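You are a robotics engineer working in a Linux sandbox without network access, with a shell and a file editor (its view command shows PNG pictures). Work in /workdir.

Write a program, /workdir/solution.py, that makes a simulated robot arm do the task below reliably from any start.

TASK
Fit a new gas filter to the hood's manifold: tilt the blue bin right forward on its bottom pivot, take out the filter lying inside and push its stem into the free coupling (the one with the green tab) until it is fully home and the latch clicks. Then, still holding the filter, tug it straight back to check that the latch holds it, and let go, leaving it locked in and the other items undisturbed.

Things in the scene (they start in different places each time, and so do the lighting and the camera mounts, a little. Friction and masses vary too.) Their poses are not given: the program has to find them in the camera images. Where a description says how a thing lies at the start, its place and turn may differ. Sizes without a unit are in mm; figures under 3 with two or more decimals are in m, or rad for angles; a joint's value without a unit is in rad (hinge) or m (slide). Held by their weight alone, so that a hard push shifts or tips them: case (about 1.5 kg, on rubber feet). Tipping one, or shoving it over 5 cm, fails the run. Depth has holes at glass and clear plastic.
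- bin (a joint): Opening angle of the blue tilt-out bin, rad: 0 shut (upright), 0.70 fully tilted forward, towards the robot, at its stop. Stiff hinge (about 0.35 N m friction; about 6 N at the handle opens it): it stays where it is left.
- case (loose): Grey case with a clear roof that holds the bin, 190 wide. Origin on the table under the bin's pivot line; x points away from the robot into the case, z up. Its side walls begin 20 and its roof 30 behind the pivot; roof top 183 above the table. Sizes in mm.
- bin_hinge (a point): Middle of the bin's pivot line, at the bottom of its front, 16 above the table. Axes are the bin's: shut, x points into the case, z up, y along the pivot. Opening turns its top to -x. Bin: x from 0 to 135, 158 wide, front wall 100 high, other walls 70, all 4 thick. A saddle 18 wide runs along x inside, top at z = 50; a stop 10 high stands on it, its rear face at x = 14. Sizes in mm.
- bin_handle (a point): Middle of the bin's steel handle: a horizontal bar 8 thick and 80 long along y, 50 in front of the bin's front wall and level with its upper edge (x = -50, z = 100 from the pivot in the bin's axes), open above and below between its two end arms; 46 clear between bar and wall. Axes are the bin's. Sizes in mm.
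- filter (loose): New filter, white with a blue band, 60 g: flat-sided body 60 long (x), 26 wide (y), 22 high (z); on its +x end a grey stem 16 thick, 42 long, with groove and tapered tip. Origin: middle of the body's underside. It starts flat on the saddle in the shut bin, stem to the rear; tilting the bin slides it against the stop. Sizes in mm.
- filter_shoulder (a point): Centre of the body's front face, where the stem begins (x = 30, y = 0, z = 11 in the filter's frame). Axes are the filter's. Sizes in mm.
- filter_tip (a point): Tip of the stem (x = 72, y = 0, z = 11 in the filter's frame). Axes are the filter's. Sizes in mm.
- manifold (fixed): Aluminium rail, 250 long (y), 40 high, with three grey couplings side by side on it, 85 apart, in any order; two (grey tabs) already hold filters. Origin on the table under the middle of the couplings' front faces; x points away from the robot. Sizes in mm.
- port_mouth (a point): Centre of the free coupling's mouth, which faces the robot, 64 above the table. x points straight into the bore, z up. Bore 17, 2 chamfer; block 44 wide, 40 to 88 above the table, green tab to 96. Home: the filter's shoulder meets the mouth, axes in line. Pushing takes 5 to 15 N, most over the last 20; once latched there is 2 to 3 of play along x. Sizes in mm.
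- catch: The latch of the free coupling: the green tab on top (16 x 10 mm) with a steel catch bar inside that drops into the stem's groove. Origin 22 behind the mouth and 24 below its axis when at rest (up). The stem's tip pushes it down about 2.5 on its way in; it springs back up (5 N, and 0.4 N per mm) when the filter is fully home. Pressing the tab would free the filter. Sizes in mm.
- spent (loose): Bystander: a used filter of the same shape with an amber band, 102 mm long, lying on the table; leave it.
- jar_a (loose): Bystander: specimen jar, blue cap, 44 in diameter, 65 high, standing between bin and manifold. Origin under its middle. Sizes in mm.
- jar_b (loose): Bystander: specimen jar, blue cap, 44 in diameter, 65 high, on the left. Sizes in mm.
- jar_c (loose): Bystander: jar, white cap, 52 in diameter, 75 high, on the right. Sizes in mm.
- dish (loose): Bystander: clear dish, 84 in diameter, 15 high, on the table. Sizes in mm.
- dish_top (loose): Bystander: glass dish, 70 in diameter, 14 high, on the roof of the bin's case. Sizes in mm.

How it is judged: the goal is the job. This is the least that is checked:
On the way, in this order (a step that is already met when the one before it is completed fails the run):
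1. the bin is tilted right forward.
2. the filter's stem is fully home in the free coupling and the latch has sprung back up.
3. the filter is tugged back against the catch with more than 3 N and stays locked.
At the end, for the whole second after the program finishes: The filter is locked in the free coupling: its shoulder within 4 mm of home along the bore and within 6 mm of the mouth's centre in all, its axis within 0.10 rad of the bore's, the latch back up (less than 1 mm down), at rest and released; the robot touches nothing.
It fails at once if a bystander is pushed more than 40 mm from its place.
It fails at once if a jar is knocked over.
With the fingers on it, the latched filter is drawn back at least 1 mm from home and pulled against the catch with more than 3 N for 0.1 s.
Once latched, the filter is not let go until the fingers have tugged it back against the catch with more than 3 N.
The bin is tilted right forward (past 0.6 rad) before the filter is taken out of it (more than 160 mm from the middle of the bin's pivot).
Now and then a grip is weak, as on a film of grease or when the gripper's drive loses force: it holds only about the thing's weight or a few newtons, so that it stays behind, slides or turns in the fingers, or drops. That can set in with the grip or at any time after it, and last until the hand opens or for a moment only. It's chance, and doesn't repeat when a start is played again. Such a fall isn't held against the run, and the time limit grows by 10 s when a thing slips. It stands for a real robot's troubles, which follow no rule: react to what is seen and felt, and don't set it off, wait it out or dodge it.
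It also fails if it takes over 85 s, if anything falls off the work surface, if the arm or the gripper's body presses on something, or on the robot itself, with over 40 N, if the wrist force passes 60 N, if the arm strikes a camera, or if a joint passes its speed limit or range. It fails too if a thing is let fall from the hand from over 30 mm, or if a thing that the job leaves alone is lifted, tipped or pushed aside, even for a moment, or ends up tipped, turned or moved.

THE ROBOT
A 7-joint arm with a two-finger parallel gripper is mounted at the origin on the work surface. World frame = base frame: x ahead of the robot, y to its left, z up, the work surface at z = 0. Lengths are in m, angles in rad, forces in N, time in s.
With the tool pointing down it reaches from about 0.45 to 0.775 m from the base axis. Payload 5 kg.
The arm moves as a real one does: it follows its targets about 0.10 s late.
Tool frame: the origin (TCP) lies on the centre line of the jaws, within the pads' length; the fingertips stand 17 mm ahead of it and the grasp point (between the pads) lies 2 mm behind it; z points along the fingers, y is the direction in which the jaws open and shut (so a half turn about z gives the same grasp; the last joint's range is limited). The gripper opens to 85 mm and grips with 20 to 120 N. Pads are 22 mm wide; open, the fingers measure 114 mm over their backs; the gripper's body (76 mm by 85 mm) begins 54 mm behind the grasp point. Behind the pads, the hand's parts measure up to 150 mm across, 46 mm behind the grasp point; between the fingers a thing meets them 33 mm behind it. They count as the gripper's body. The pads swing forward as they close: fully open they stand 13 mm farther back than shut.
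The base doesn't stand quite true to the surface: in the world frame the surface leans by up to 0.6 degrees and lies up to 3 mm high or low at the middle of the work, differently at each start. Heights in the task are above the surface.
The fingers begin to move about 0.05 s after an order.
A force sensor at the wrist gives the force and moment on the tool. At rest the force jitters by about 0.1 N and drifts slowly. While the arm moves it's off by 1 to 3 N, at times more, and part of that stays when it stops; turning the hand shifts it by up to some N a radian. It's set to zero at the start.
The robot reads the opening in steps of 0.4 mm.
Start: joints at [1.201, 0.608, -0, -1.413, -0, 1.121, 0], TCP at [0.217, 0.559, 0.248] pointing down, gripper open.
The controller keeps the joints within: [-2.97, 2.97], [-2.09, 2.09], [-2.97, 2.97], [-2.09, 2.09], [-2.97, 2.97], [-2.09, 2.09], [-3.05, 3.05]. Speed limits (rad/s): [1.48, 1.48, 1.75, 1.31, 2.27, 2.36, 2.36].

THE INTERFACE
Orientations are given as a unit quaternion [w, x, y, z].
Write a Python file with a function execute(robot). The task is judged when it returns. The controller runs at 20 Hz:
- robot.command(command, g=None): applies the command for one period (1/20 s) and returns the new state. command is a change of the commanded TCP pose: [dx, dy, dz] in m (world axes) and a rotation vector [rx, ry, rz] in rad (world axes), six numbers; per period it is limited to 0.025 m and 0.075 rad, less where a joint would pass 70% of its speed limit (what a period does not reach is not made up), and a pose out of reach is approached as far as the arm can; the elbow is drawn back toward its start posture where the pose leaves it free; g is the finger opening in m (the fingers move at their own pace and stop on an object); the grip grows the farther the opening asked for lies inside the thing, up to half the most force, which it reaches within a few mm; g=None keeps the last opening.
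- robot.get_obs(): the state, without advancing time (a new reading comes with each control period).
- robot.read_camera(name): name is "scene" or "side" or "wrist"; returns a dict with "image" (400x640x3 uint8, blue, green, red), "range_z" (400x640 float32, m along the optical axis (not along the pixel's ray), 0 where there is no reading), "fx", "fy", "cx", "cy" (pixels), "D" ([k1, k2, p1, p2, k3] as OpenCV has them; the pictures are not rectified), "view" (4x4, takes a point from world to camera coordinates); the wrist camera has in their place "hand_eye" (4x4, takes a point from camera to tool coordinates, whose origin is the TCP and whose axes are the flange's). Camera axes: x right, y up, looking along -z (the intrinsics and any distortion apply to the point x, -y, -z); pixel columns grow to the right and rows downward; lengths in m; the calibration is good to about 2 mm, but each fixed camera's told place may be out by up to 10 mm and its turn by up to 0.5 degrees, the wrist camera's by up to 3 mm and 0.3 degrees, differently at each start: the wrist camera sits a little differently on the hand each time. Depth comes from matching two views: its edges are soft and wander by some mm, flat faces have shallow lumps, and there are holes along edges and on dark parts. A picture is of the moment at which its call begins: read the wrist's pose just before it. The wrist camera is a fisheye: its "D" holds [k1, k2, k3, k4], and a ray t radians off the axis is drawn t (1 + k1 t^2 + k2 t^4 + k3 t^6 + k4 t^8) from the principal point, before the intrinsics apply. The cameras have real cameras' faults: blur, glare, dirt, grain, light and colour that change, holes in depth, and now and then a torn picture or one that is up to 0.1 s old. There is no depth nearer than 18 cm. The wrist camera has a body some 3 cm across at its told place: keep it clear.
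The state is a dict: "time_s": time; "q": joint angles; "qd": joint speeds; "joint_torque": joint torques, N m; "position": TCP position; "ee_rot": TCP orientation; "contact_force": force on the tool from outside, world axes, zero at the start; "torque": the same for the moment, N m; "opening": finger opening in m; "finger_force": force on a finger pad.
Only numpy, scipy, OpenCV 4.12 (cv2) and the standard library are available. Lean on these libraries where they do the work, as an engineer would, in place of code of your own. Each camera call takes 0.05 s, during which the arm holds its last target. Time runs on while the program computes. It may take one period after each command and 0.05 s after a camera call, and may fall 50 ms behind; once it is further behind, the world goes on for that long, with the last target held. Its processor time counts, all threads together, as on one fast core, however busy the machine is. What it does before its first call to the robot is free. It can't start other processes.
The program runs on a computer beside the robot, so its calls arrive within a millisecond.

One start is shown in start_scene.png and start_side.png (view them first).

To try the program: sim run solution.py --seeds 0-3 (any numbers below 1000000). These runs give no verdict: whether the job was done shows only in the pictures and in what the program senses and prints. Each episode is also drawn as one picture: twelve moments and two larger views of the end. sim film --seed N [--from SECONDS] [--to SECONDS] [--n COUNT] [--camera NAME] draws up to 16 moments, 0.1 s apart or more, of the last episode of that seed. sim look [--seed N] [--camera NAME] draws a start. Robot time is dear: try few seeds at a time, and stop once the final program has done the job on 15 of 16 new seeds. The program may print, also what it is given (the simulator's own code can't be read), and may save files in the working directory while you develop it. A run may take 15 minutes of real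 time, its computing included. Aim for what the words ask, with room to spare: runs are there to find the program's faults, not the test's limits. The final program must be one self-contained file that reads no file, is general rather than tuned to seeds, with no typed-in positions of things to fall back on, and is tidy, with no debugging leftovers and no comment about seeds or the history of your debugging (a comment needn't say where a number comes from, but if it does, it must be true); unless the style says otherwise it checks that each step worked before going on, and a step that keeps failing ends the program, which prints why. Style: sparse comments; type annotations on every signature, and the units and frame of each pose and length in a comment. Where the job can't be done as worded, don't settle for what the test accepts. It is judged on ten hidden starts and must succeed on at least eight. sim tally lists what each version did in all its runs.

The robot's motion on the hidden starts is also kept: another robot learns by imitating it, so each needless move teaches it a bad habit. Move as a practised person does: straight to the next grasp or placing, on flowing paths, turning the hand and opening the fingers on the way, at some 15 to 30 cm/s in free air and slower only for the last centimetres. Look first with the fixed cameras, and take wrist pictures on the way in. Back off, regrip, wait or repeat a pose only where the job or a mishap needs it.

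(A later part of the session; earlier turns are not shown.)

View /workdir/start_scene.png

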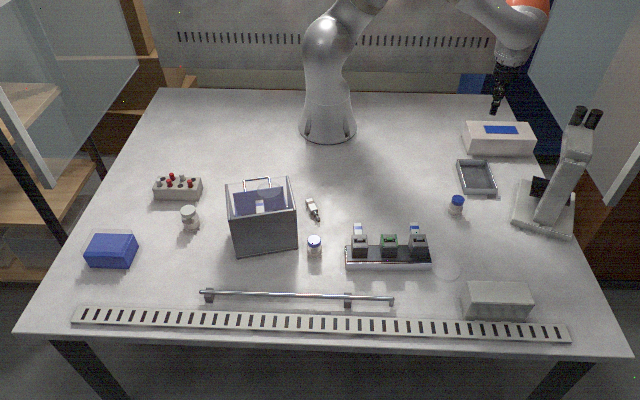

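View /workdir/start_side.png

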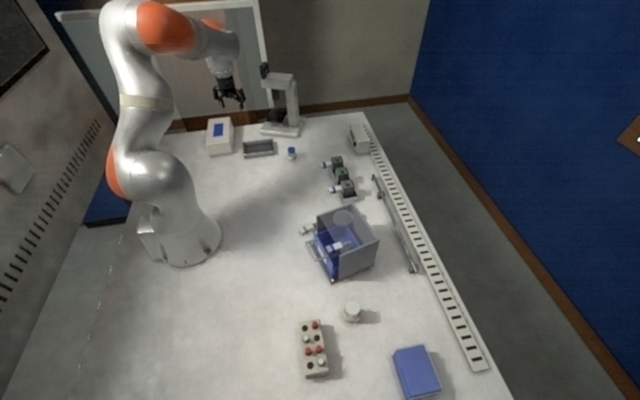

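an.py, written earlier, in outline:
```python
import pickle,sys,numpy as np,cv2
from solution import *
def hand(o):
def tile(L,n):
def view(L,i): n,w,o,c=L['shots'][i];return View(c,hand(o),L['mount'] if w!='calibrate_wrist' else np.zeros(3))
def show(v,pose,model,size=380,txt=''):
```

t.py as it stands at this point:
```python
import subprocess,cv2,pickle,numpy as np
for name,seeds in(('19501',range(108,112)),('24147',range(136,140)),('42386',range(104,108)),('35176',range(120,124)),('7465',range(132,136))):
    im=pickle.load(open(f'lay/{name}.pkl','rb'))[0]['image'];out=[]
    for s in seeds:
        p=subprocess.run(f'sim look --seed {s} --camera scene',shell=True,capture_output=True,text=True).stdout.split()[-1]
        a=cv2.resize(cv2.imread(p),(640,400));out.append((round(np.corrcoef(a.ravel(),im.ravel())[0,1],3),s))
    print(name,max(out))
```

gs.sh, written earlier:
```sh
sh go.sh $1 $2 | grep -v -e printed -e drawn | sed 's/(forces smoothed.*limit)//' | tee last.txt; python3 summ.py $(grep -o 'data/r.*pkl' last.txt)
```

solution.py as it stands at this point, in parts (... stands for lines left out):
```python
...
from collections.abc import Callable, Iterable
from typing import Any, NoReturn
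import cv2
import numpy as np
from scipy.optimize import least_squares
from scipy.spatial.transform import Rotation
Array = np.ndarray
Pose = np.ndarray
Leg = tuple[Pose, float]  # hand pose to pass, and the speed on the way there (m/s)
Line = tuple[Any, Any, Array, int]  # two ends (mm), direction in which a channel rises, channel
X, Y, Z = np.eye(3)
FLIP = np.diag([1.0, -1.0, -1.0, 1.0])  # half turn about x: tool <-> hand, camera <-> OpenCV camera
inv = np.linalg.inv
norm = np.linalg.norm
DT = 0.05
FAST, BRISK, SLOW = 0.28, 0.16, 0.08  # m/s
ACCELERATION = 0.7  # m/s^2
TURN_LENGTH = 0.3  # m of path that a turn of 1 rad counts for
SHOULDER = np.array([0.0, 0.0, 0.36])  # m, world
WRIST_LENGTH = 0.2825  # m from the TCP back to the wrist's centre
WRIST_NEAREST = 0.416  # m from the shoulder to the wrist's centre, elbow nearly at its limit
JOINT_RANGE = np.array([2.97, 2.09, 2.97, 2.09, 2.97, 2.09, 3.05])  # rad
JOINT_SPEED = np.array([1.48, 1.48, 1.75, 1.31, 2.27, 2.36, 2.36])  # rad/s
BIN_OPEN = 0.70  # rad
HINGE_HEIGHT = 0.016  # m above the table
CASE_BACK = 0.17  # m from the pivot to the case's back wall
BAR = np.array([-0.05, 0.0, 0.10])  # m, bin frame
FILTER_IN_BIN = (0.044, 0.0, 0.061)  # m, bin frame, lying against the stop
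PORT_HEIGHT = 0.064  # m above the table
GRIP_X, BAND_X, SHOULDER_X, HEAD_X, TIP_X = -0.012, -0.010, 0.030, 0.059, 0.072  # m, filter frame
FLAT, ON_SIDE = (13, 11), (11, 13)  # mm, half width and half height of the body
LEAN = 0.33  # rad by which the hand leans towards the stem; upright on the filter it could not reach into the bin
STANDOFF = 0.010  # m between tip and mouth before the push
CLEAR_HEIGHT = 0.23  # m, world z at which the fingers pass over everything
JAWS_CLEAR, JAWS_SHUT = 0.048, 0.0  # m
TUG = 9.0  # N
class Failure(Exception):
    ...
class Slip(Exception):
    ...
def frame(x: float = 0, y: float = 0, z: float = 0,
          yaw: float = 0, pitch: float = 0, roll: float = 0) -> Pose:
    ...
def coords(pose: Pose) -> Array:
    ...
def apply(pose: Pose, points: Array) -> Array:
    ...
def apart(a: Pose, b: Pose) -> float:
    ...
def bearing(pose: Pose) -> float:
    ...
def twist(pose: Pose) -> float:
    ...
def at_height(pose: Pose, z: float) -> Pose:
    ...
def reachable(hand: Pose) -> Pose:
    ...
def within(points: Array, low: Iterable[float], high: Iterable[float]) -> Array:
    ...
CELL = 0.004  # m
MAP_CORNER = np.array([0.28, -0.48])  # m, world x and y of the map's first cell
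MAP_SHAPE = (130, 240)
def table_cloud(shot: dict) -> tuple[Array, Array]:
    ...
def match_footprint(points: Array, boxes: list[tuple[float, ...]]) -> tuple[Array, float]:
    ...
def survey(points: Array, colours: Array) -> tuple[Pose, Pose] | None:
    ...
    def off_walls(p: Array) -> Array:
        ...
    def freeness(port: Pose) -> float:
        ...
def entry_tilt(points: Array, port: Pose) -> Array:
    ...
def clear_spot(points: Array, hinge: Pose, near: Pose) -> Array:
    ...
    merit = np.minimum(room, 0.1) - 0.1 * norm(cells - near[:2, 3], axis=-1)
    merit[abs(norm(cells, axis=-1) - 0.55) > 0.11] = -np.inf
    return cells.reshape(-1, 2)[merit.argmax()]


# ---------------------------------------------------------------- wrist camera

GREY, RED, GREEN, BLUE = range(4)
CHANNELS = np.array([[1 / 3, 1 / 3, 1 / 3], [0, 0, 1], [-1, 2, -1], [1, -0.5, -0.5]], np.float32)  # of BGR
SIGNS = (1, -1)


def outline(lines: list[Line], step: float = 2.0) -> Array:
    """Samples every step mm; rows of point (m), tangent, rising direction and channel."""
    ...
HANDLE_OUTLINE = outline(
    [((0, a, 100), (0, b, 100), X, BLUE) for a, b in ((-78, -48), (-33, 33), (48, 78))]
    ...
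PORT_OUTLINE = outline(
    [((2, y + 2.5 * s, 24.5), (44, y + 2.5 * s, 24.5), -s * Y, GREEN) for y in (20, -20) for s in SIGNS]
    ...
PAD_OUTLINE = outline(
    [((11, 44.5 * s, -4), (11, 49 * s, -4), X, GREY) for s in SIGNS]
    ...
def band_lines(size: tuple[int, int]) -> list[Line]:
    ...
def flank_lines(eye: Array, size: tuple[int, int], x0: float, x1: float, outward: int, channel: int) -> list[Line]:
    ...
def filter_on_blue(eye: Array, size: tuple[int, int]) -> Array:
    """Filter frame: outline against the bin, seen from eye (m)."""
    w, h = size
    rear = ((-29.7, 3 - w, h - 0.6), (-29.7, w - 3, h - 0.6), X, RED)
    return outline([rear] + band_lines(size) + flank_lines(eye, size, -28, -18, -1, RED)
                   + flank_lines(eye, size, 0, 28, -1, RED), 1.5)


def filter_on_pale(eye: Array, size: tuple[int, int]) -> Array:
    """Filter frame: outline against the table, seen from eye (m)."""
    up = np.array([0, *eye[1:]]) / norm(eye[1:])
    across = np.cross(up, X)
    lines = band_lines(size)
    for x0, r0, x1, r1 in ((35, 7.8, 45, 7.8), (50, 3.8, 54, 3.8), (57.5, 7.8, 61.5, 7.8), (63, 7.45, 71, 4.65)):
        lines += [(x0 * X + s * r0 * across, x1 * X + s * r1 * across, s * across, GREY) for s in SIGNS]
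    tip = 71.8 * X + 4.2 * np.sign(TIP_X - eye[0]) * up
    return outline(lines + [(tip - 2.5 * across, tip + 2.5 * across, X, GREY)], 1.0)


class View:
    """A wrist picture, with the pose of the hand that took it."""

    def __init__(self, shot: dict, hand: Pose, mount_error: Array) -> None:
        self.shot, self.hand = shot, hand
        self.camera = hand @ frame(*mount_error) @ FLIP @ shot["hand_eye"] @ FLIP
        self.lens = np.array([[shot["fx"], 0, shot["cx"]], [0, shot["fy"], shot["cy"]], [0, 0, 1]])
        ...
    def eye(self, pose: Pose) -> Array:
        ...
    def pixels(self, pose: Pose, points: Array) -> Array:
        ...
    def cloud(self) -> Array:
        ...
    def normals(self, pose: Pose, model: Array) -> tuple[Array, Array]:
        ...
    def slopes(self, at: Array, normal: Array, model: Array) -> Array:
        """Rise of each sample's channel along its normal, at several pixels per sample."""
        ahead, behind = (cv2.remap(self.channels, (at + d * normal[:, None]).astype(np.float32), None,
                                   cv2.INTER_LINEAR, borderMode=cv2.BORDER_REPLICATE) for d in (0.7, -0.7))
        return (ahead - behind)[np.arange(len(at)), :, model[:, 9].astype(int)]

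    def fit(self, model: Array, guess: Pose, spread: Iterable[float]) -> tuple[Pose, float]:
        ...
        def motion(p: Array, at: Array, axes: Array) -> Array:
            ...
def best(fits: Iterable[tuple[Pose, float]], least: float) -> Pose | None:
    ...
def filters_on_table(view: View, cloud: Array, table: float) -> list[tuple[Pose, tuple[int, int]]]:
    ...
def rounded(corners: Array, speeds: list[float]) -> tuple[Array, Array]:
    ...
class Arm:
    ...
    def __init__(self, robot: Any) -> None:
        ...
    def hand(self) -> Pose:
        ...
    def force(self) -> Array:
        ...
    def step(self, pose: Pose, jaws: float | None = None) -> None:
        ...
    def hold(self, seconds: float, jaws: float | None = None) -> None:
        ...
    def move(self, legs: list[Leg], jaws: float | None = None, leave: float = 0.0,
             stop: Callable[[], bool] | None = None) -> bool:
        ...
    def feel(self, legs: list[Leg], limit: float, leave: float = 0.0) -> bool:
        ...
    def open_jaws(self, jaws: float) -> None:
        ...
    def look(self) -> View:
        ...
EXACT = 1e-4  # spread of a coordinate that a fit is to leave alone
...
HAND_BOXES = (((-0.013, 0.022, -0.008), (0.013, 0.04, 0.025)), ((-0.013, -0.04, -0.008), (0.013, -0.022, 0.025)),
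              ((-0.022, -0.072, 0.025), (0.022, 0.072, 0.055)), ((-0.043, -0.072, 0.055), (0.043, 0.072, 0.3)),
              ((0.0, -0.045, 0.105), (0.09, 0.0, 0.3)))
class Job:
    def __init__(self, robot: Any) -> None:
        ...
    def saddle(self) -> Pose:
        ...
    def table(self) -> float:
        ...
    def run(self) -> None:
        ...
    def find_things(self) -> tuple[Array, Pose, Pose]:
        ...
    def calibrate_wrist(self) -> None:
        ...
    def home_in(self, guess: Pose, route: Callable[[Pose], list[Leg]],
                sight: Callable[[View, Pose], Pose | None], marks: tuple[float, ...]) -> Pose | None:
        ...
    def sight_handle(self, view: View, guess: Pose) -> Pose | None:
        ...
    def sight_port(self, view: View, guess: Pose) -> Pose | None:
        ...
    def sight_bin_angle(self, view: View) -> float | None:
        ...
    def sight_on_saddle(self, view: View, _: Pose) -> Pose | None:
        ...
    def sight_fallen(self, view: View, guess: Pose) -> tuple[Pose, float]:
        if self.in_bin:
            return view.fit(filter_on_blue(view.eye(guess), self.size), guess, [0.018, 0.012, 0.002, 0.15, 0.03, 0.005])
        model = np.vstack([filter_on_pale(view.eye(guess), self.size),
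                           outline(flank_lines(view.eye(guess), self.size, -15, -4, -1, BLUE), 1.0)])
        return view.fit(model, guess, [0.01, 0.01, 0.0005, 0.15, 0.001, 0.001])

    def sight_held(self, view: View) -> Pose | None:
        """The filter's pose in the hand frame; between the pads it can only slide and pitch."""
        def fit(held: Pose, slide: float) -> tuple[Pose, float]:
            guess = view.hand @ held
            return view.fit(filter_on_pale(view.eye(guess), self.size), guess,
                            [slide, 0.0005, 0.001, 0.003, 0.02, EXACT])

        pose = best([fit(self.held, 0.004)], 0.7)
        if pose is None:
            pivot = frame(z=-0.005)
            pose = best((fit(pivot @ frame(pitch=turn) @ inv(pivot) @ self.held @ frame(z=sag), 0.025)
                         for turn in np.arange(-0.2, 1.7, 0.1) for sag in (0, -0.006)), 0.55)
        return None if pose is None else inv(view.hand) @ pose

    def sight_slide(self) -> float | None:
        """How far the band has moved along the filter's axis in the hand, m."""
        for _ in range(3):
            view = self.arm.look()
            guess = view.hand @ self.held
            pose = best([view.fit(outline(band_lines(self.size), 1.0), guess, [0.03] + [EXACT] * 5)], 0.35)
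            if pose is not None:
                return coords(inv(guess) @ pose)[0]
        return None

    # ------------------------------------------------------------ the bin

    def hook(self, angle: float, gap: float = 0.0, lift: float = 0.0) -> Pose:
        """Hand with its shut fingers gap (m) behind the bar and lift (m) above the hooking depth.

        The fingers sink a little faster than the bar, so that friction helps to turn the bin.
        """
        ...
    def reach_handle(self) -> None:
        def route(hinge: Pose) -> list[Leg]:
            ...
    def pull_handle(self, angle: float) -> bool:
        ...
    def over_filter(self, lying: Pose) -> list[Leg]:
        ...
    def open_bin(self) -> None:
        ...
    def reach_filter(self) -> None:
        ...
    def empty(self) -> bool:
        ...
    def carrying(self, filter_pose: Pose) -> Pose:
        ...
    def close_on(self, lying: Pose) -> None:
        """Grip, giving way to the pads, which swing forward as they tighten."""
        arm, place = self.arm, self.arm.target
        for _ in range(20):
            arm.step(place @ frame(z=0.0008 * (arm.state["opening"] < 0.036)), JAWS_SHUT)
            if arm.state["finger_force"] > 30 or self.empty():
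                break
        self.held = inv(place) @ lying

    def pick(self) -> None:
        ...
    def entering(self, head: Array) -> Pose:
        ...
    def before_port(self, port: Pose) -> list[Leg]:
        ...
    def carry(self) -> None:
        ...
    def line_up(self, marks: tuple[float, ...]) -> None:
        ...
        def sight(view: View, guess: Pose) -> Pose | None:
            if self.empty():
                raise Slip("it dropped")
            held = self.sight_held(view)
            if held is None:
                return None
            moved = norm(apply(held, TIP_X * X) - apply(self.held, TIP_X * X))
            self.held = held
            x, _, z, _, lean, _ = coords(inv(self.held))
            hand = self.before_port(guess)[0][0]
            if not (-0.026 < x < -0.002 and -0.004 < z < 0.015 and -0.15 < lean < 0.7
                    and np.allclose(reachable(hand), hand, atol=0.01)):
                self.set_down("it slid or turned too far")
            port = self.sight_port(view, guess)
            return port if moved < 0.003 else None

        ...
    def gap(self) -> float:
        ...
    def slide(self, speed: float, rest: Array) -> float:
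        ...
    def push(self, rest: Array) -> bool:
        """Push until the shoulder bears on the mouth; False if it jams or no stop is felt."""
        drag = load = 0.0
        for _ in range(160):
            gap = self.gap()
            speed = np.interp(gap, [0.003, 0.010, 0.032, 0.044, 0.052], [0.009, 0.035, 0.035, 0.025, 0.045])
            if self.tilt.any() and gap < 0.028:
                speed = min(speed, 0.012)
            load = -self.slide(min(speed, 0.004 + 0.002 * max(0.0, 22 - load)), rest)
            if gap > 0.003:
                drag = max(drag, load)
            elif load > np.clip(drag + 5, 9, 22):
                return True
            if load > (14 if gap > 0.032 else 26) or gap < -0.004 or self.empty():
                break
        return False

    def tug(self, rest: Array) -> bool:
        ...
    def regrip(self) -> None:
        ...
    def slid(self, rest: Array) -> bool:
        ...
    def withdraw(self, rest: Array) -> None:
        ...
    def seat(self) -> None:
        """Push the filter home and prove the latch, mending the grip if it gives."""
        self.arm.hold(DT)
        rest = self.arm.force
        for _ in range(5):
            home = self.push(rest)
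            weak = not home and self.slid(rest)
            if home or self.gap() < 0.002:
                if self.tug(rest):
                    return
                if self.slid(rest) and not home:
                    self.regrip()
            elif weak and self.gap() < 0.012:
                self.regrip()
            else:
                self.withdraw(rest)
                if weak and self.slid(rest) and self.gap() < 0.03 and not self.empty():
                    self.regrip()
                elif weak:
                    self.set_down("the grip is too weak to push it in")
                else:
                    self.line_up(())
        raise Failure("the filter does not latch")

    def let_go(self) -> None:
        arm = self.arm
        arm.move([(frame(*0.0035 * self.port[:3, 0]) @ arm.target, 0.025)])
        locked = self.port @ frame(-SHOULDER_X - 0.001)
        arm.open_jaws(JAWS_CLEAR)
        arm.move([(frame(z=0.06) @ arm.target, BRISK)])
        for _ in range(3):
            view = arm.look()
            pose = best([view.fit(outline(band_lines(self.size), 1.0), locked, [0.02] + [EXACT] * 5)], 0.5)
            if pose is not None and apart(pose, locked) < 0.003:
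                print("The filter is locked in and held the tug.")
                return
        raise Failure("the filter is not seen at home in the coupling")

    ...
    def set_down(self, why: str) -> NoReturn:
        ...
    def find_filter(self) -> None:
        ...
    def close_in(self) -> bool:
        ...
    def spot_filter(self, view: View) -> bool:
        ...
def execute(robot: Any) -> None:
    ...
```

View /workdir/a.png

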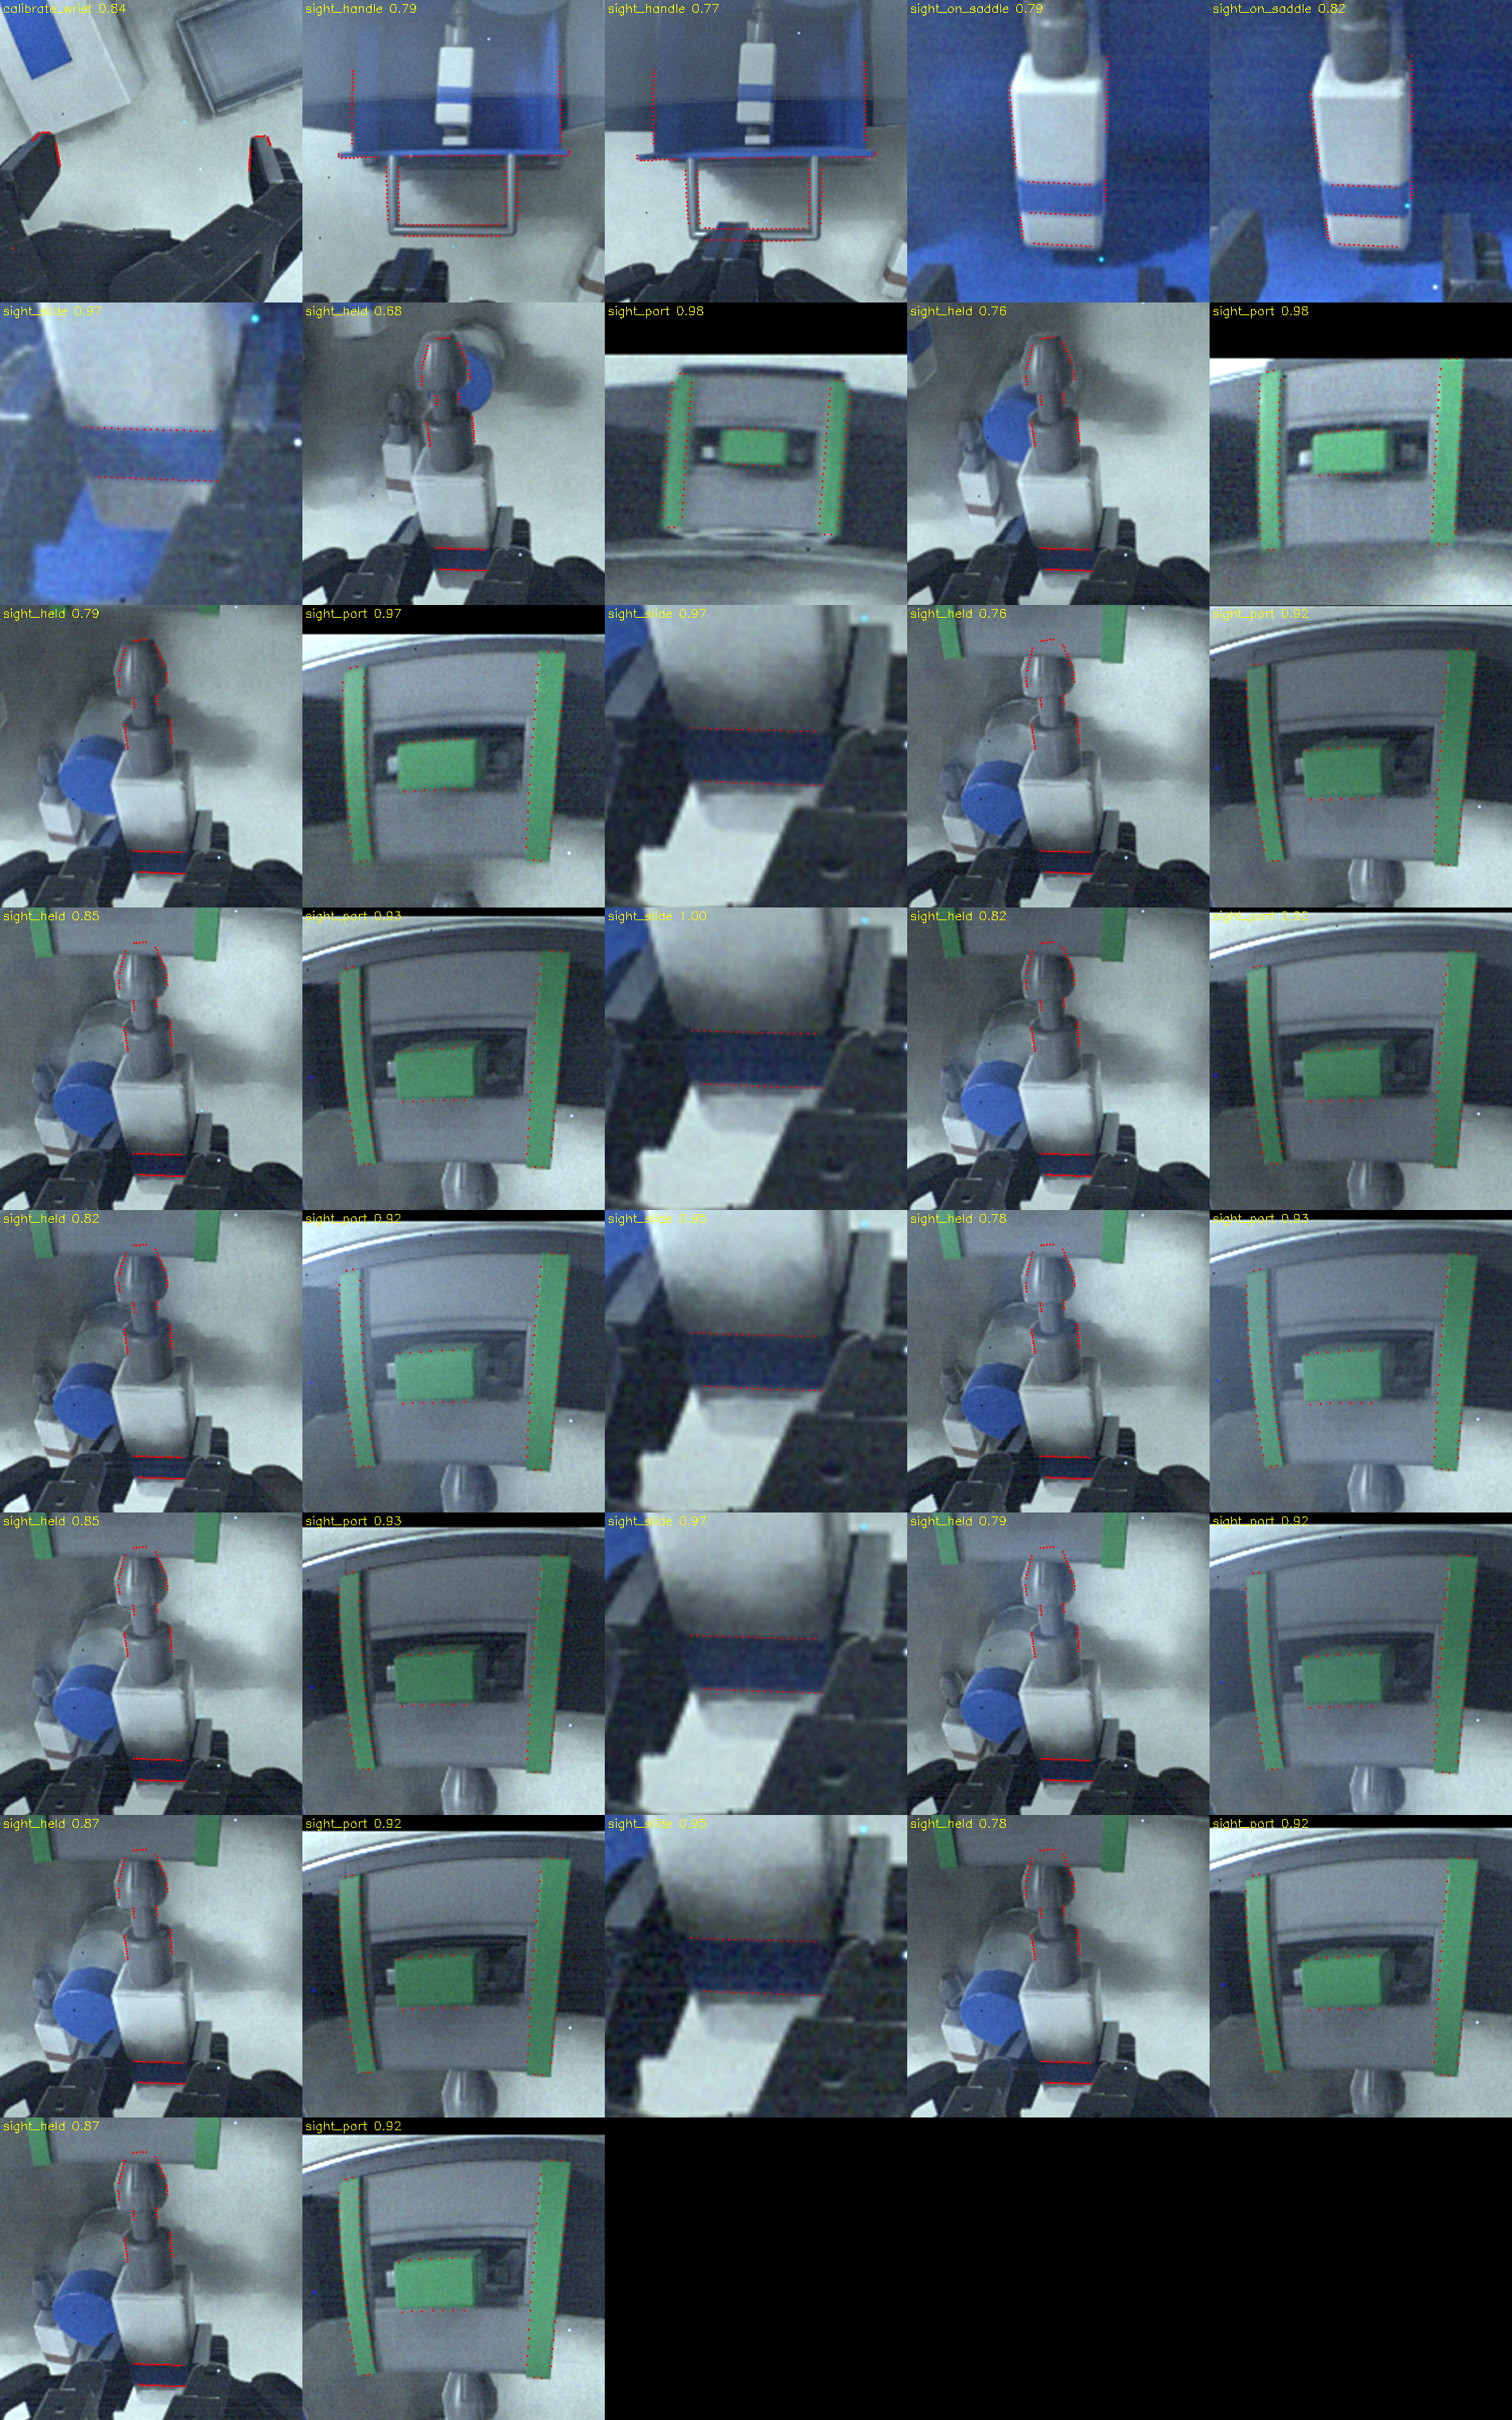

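```bash
cd /workdir; python3 - <<'E'
s=open('solution.py').read()
def rep(a,b):
    global s
    assert s.count(a)==1,a
    s=s.replace(a,b)
def between(a,b,new):
    global s
    i=s.index(a);j=s.index(b,i) if b else len(s);s=s[:i]+new+s[j:]
rep("GREY, RED, GREEN, BLUE = range(4)","GREY, RED, GREEN, BLUE, ANY = range(5)  # ANY: an edge that may run either way, in grey or blue")
rep('''        return (ahead - behind)[np.arange(len(at)), :, model[:, 9].astype(int)]
''','''        rise = ahead - behind
        rise = np.dstack([rise, np.hypot(rise[..., GREY], rise[..., BLUE])])
        return rise[np.arange(len(at)), :, model[:, 9].astype(int)]
''')
between("def filter_on_pale","class View",'''def filter_anywhere(eye: Array, size: tuple[int, int]) -> Array:
    """Filter frame: outline of stem, band and front half against any ground, seen from eye (m)."""
    w, h = size
    up = np.array([0, *eye[1:]]) / norm(eye[1:])
    across = np.cross(up, X)
    tip = 71.9 * X + 4.2 * np.sign(TIP_X - eye[0]) * up
    lines = [(tip - 2.5 * across, tip + 2.5 * across, X, ANY), ((29.5, 3 - w, h - 0.5), (29.5, w - 3, h - 0.5), X, ANY)]
    for x0, r0, x1, r1 in ((35, 7.9, 45, 7.9), (50, 3.9, 54, 3.9), (57.5, 7.9, 61.5, 7.9), (63, 7.55, 71, 4.75)):
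        lines += [(x0 * X + s * r0 * across, x1 * X + s * r1 * across, across, ANY) for s in SIGNS]
    return np.vstack([outline(band_lines(size) + lines, 1.0), outline(flank_lines(eye, size, 8, 28, 1, ANY), 1.5)])


''')
s=s.replace("filter_on_pale","filter_anywhere")
between("    def sight_held","    def sight_slide",'''    def sight_held(self, view: View) -> Pose | None:
        """The filter's pose in the hand frame; between the pads it can only slide and pitch.

        The pose known so far stands unless the picture clearly speaks for another.
        """
        def fit(held: Pose, slide: float) -> tuple[Pose, float]:
            guess = view.hand @ held
            pose, match = view.fit(filter_anywhere(view.eye(guess), self.size), guess,
                                   [slide, 0.0002, 0.001, EXACT, 0.02, EXACT])
            return inv(view.hand) @ pose, match

        def tip_moved(held: Pose) -> bool:
            return norm(apply(held, TIP_X * X) - apply(self.held, TIP_X * X)) > 0.003

        held, match = fit(self.held, 0.002)
        if match < 0.7 or tip_moved(held):
            pivot = frame(z=-0.005)
            other = best((fit(pivot @ frame(pitch=turn) @ inv(pivot) @ self.held @ frame(z=sag), 0.025)
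                          for turn in np.arange(-0.21, 1.7, 0.07) for sag in (0, -0.005)), max(0.55, match + 0.1))
            if other is not None:
                return fit(view.hand.T @ view.hand * 0 + other, 0.002)[0]
            if match < 0.55:
                return None
        return held if tip_moved(held) else self.held

''')
rep("fit(view.hand.T @ view.hand * 0 + other, 0.002)[0]","fit(other, 0.002)[0]")
rep('''            if gap > 0.003:
                drag = max(drag, load)
            elif''','''            if gap > 0.003:
                drag = max(0.8 * drag, load)
            elif''')
rep("[0.009, 0.035, 0.035, 0.025, 0.045]","[0.009, 0.035, 0.035, 0.025, 0.035]")
rep("locked = self.port @ frame(-SHOULDER_X - 0.001)","locked = self.port @ frame(z=-0.0005, pitch=-0.04) @ frame(-SHOULDER_X - 0.001)  # sags in the bore")
rep("apart(pose, locked) < 0.003","apart(pose, locked) < 0.004")
rep("        for _ in range(5):\n            home","        for attempt in range(5):\n            home")
rep('''                else:
                    self.line_up(())''','''                elif attempt:
                    self.set_down("it will not go in as it is held")
                else:
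                    self.line_up(())''')
open('solution.py','w').write(s)
E
cat > t.py <<'E'
from an import *;import glob,time
rng=np.random.default_rng(0)
for fn in sorted(glob.glob('data/r21[78]*')+glob.glob('data/r22*')):
    L=pickle.load(open(fn,'rb'));J=L['job']
    sh=sorted({f['shot'] for f in L['fits'] if f['who']=='sight_held'})[:3]
    if not sh: continue
    held=inv(reachable(J['lying']@J['grasp']))@J['lying'];j=Job.__new__(Job);j.size=FLAT;print(fn)
    for i in sh:
        v=view(L,i);g=v.hand@held;p,q=v.fit(filter_anywhere(v.eye(g),FLAT),g,[.002,.0002,.001,1e-4,.02,1e-4])
        tip=lambda h:(apply(inv(held)@h,TIP_X*X)-TIP_X*X)[[0,2]]*1000
        j.held=held;h=j.sight_held(v);out=[]
        for turn,dx in((.06,0),(.15,0),(.5,.004),(1,0),(0,.012)):
            j.held=frame(z=-.005)@frame(pitch=-turn)@frame(z=.005)@held@frame(dx);t=time.time();r=j.sight_held(v);out.append(None if r is None else tip(r))
        print('  ',round(q,2),tip(inv(v.hand)@p),'kept' if h is held else h if h is None else tip(h),*out,'%.2f'%(time.time()-t))
E
python3 t.py
```

```text
data/r21718883_5189.pkl
   0.79 [ 0.4 -1.1] kept [ 0.8 -0.5] [-0.4 -2. ] [-0.4 -2. ] [-0.4 -1.9] [-0.5 -2. ] 0.20
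   0.79 [ 0.3 -1.2] kept [ 0.7 -0.6] [-0.8 -2.3] [-0.8 -2.3] [-0.7 -2.2] [-0.9 -2.4] 0.20
data/r21776891_1218.pkl
   0.92 [ 0.3 -1. ] kept [-0.2 -2. ] [-0.2 -1.9] [-0.2 -1.9] [-0.2 -1.8] [-0.2 -2. ] 0.20
   0.91 [ 0.3 -0.9] kept [-0.1 -1.9] [-0.1 -1.7] [-0.1 -1.7] [-0.1 -1.7] [-0.1 -1.8] 0.19
data/r21813211_1706.pkl
   0.72 [-0.8 -1.5] kept [-1.3 -2.3] [-1.3 -2.1] [-2.  -2.9] [-1.9 -2.8] [-1.3 -2.2] 0.20
   0.76 [-0.9 -1.6] kept [-0.7 -0.1] [-1.7 -3. ] [-1.9 -3.7] [-2.  -2.8] [-1.7 -3.2] 0.21
data/r21814519_4706.pkl
   0.87 [0.1 0.9] kept [0.4 1.7] [-0.7 -0.2] [-0.8 -0.2] [-0.7 -0.1] [-0.8 -0.3] 0.21
   0.86 [0.2 1.1] kept [0.5 1.9] [-0.7 -0.1] [-0.7 -0.1] [-0.6  0. ] [-0.3  0.6] 0.21
data/r21815633_1129.pkl
   0.85 [-0.1 -0.9] kept [0.2 0.1] [-1.  -2.2] [-1.  -2.2] [-0.9 -2.1] [-1.1 -2.3] 0.20
   0.85 [-0.1 -0.7] kept [0.3 0.2] [-1.  -2.3] [-1.  -2.3] [-0.9 -2.2] [-1.  -2.1] 0.20
data/r21816805_6306.pkl
   0.85 [-0.5 -0.5] kept [-0.   0.7] [-1.4 -1.7] [-1.4 -1.7] [-1.3 -1.6] [-1.4 -1.8] 0.20
   0.91 [-0.6 -0.7] kept [-0.3  0.2] [-1.6 -1.9] [-1.6 -1.9] [-1.6 -1.8] [-1.6 -2. ] 0.20
data/r21829608_637.pkl
   0.82 [-0.  -0.8] kept [0.2 0. ] [-0.6 -1.6] [-0.6 -1.6] [-0.5 -1.6] [-0.5 -1.6] 0.19
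   0.76 [ 0.  -0.7] kept [0.3 0.1] [-0.5 -1.6] [-0.5 -1.6] [-0.5 -1.5] [-0.6 -1.7] 0.20
data/r22069848_1950.pkl
   0.77 [-0.2 -0.2] kept [-1.3 -1.7] [-1.1 -1.4] [-1.1 -1.4] [-1.  -1.3] [-1.2 -1.5] 0.21
   0.78 [-0.4 -0.3] kept [-0.1  0.6] [-1.3 -1.5] [-1.3 -1.4] [-1.3 -1.4] [-1.4 -1.6] 0.20
data/r22069901_1706.pkl
   0.8 [-0.7 -1.3] kept [-0.3  0.1] [-1.1 -1.9] [-1.1 -1.9] [-1.8 -2.6] [-1.2 -2. ] 0.19
   0.79 [-0.6 -1.6] kept [ 0.  -0.1] [-1.3 -2.8] [-1.3 -2.8] [-1.2 -2.8] [-1.3 -2.9] 0.20
data/r22070545_2655.pkl
   0.77 [-0.5 -1.3] kept [-0.3  0.1] [-0.7 -1.5] [-0.7 -1.5] [-0.6 -1.4] [-0.7 -1.6] 0.20
   0.74 [-0.4 -1.1] kept [-0.2  0.2] [-0.6 -1.3] [-0.6 -1.3] [-0.5 -1.2] [-0.6 -1.4] 0.20
data/r22074930_2414.pkl
   0.84 [-0.2 -0.8] kept [0.3 0.5] [-0.5 -1.2] [-0.5 -1.2] [-0.8 -1.7] [-0.5 -1.2] 0.19
   0.79 [-0.3 -0.7] kept [-0.1  0.3] [-0.7 -1.1] [-0.7 -1.1] [-0.8 -1.5] [-0.7 -1.2] 0.20
   0.77 [-0.1 -0.6] kept [0.3 0.4] [-0.7 -1.5] [-0.7 -1.5] [-0.5 -1.4] [-0.7 -1.6] 0.20
data/r22084246_3517.pkl
   0.83 [-0.4 -0.6] kept [-0.1  0.4] [-0.8 -1.2] [-0.8 -1.2] [-0.7 -1.1] [-0.8 -1.2] 0.19
   0.83 [-0.2 -0.4] kept [0.1 0.6] [-0.7 -1.3] [-0.8 -1.3] [-0.7 -1.3] [-0.8 -1.4] 0.20
data/r22084795_4238.pkl
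   0.73 [ 0.1 -0.6] kept [-0.4 -1.3] [-0.4 -1.2] [-0.4 -1.2] [-0.3 -1.2] [-0.4 -1.3] 0.20
   0.7 [ 0.1 -0.5] kept [-0.2 -1.2] [-0.2 -1.1] [-0.1 -1.1] [-0.1 -1. ] [-0.2 -1.1] 0.19
```

```bash
cd /workdir; python3 - <<'E'
s=open('solution.py').read()
s=s.replace("if match < 0.7 or tip_moved","if match < 0.62 or tip_moved").replace("self.held = inv(place) @ lying","self.held = inv(arm.target) @ lying")
open('solution.py','w').write(s)
E
cat > mk.sh <<'E'
# name phase delay_ticks weak_opening duration_ticks
cat > h_$1.py <<EOF
_S=dict(n=0,on=0,done=False,g=0.085)
def _hack(s,c,g):
    if g is not None:_S['g']=g
    f=_sys._getframe();names=set()
    while f: names.add(f.f_code.co_name);f=f.f_back
    if not _S['done']:
        if _S['on'] or '$2' in names: _S['n']+=1
        if _S['n']>$3:
            _S['on']+=1
            if _S['g']>.03 or _S['on']>$5: _S['done']=True
            else: return c,$4
    return c,_S['g']
EOF
E
sh mk.sh drop carry 32 0.032 7; sh mk.sh turn carry 28 0.0259 999; sh mk.sh push push 0 0.0257 999
sh gs.sh 138 | cut -c1-260;  sh gs.sh 20 h_drop.py| cut -c1-260; sh gs.sh 21 h_turn.py| cut -c1-260; sh gs.sh 22 h_push.py| cut -c1-260
```

```text
seed 138: stopped at 13.87 s: the force at the wrist passed 60 N (13.87 s, 0.21 s of it while the program computed)
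  peaks : {'wrist_N': 60.13, 'joint_speed': 0.63}
    Picking the filter up again: it could not be lined up with the coupling.
    Picking the filter up again: the fingers did not close on its sides.
    data/r22195426_2414.pkl
1 run
== data/r22195426_2414.pkl r 0.565 port [  31.5 -272.  -262.5] tilt [ 93.7 231.8] held [-10.4   0.    4.7   0.  330.   -0. ] mount [ 1.2 -4.1 -1.2]
   calibr:0.84 handle:0.79 handle:0.77 on_sad:0.79 on_sad:0.82 slide:1.00 held:0.85 port:0.97 held:0.90 port:0.92 held:0.80 port:0.50 held:0.77 port:0.53 held:0.78 port:0.40 held:0.79 port:0.52 held:0.73 port:0.37 held:0.73 port:0.39 held:0.74 port:0.58 fallen
   F reach_handle:2.5 pull_handle:8.0 reach_filter:3.1 pick:2.6 close_on:67.9 carry:2.9 line_up:18.4 set_down:2.8 find_filter:1.6 close_in:1.0
   clear hand/cam/filter [28.4 31.3 10.5] pull end [-89.   41.4] qd [35.6 44.9 12.4 62.6  7.7 50.4 23.4] q4 -2.062 minfinger 15
seed 20: ran (19.17 s, 1.18 s of it while the program computed)
  peaks : {'wrist_N': 7.99, 'joint_speed': 0.7}
    Picking the filter up again: it dropped.
    Stopped: the fallen filter is nowhere that the hand can pick it up.
    data/r22212446_493.pkl
1 run
== data/r22212446_493.pkl r 0.586 port [ 48.2 447.  356.7] tilt [0. 0.] held [-10.1  -0.    5.5   0.  330.    0. ] mount [ 1.8 -0.4 -2.3]
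   calibr:0.81 handle:0.87 handle:0.78 on_sad:0.82 on_sad:0.71 slide:1.00 fallen:0.67 fallen:0.81 fallen:0.86 fallen:0.76
   F reach_handle:2.8 pull_handle:8.9 reach_filter:2.9 pick:2.3 close_on:1.1 carry:2.4 find_filter:3.3
   clear hand/cam/filter [28.5 31.2 10.5] pull end [-88.  44.] qd [44.  40.9 28.6 70.  18.7 47.1 31.3] q4 -2.001 minfinger 0
seed 21: ran (15.85 s, 0.05 s of it while the program computed)
  peaks : {'wrist_N': 10.83, 'joint_speed': 0.69}
    The filter is locked in and held the tug.
    data/r22227735_771.pkl
1 run
== data/r22227735_771.pkl r 0.492 port [ 307.3 -209.3  279.3] tilt [0. 0.] held [-10.1  -0.    5.5  -0.  354.   -0. ] mount [ 1.6 -0.4 -1.6]
   calibr:0.84 handle:0.90 handle:0.84 on_sad:0.87 on_sad:0.82 slide:1.00 held:0.90 port:1.00 held:0.90 port:1.00 let_go:1.00
   F reach_handle:2.9 pull_handle:8.2 reach_filter:2.2 pick:3.0 close_on:1.3 carry:2.7 line_up:4.5 seat:1.8 slide:11.2 let_go:8.2
   home gap -0.8 push 9.3 drag 5.1 lat [2.4 2.7] tug 11.8 for 0.30s back 3.7 dyz [-0.5  0.2]
   clear hand/cam/filter [28.4 28.7 12.7] pull end [-89.6  39.8] qd [52.  34.  26.2 69.  24.6 31.1 43.6] q4 -2.078 minfinger 5
seed 22: ran (16.35 s, 0.05 s of it while the program computed)
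  peaks : {'wrist_N': 17.12, 'joint_speed': 0.59}
    The filter is locked in and held the tug.
    data/r22244662_5029.pkl
1 run
== data/r22244662_5029.pkl r 0.568 port [131.  374.1  24.5] tilt [0. 0.] held [-10.1  -0.    5.5   0.  330.    0. ] mount [ 3.6 -0.1  0. ]
   calibr:0.84 handle:0.74 handle:0.74 on_sad:0.87 on_sad:0.87 slide:1.00 held:0.91 port:1.00 held:0.87 port:1.00 let_go:1.00
   F reach_handle:2.1 pull_handle:7.9 reach_filter:2.5 pick:2.7 close_on:0.8 carry:2.7 line_up:2.0 seat:2.3 slide:17.4 let_go:11.7
   home gap -0.5 push 14.2 drag 5.0 lat [2.1 1.6] tug 16.8 for 0.30s back 3.5 dyz [-0.3  0.4]
   clear hand/cam/filter [28.4 31.3 10.8] pull end [-89.1  41.4] qd [58.6 29.6 37.9 53.7 32.5 38.9 38.8] q4 -2.016 minfinger 14
```

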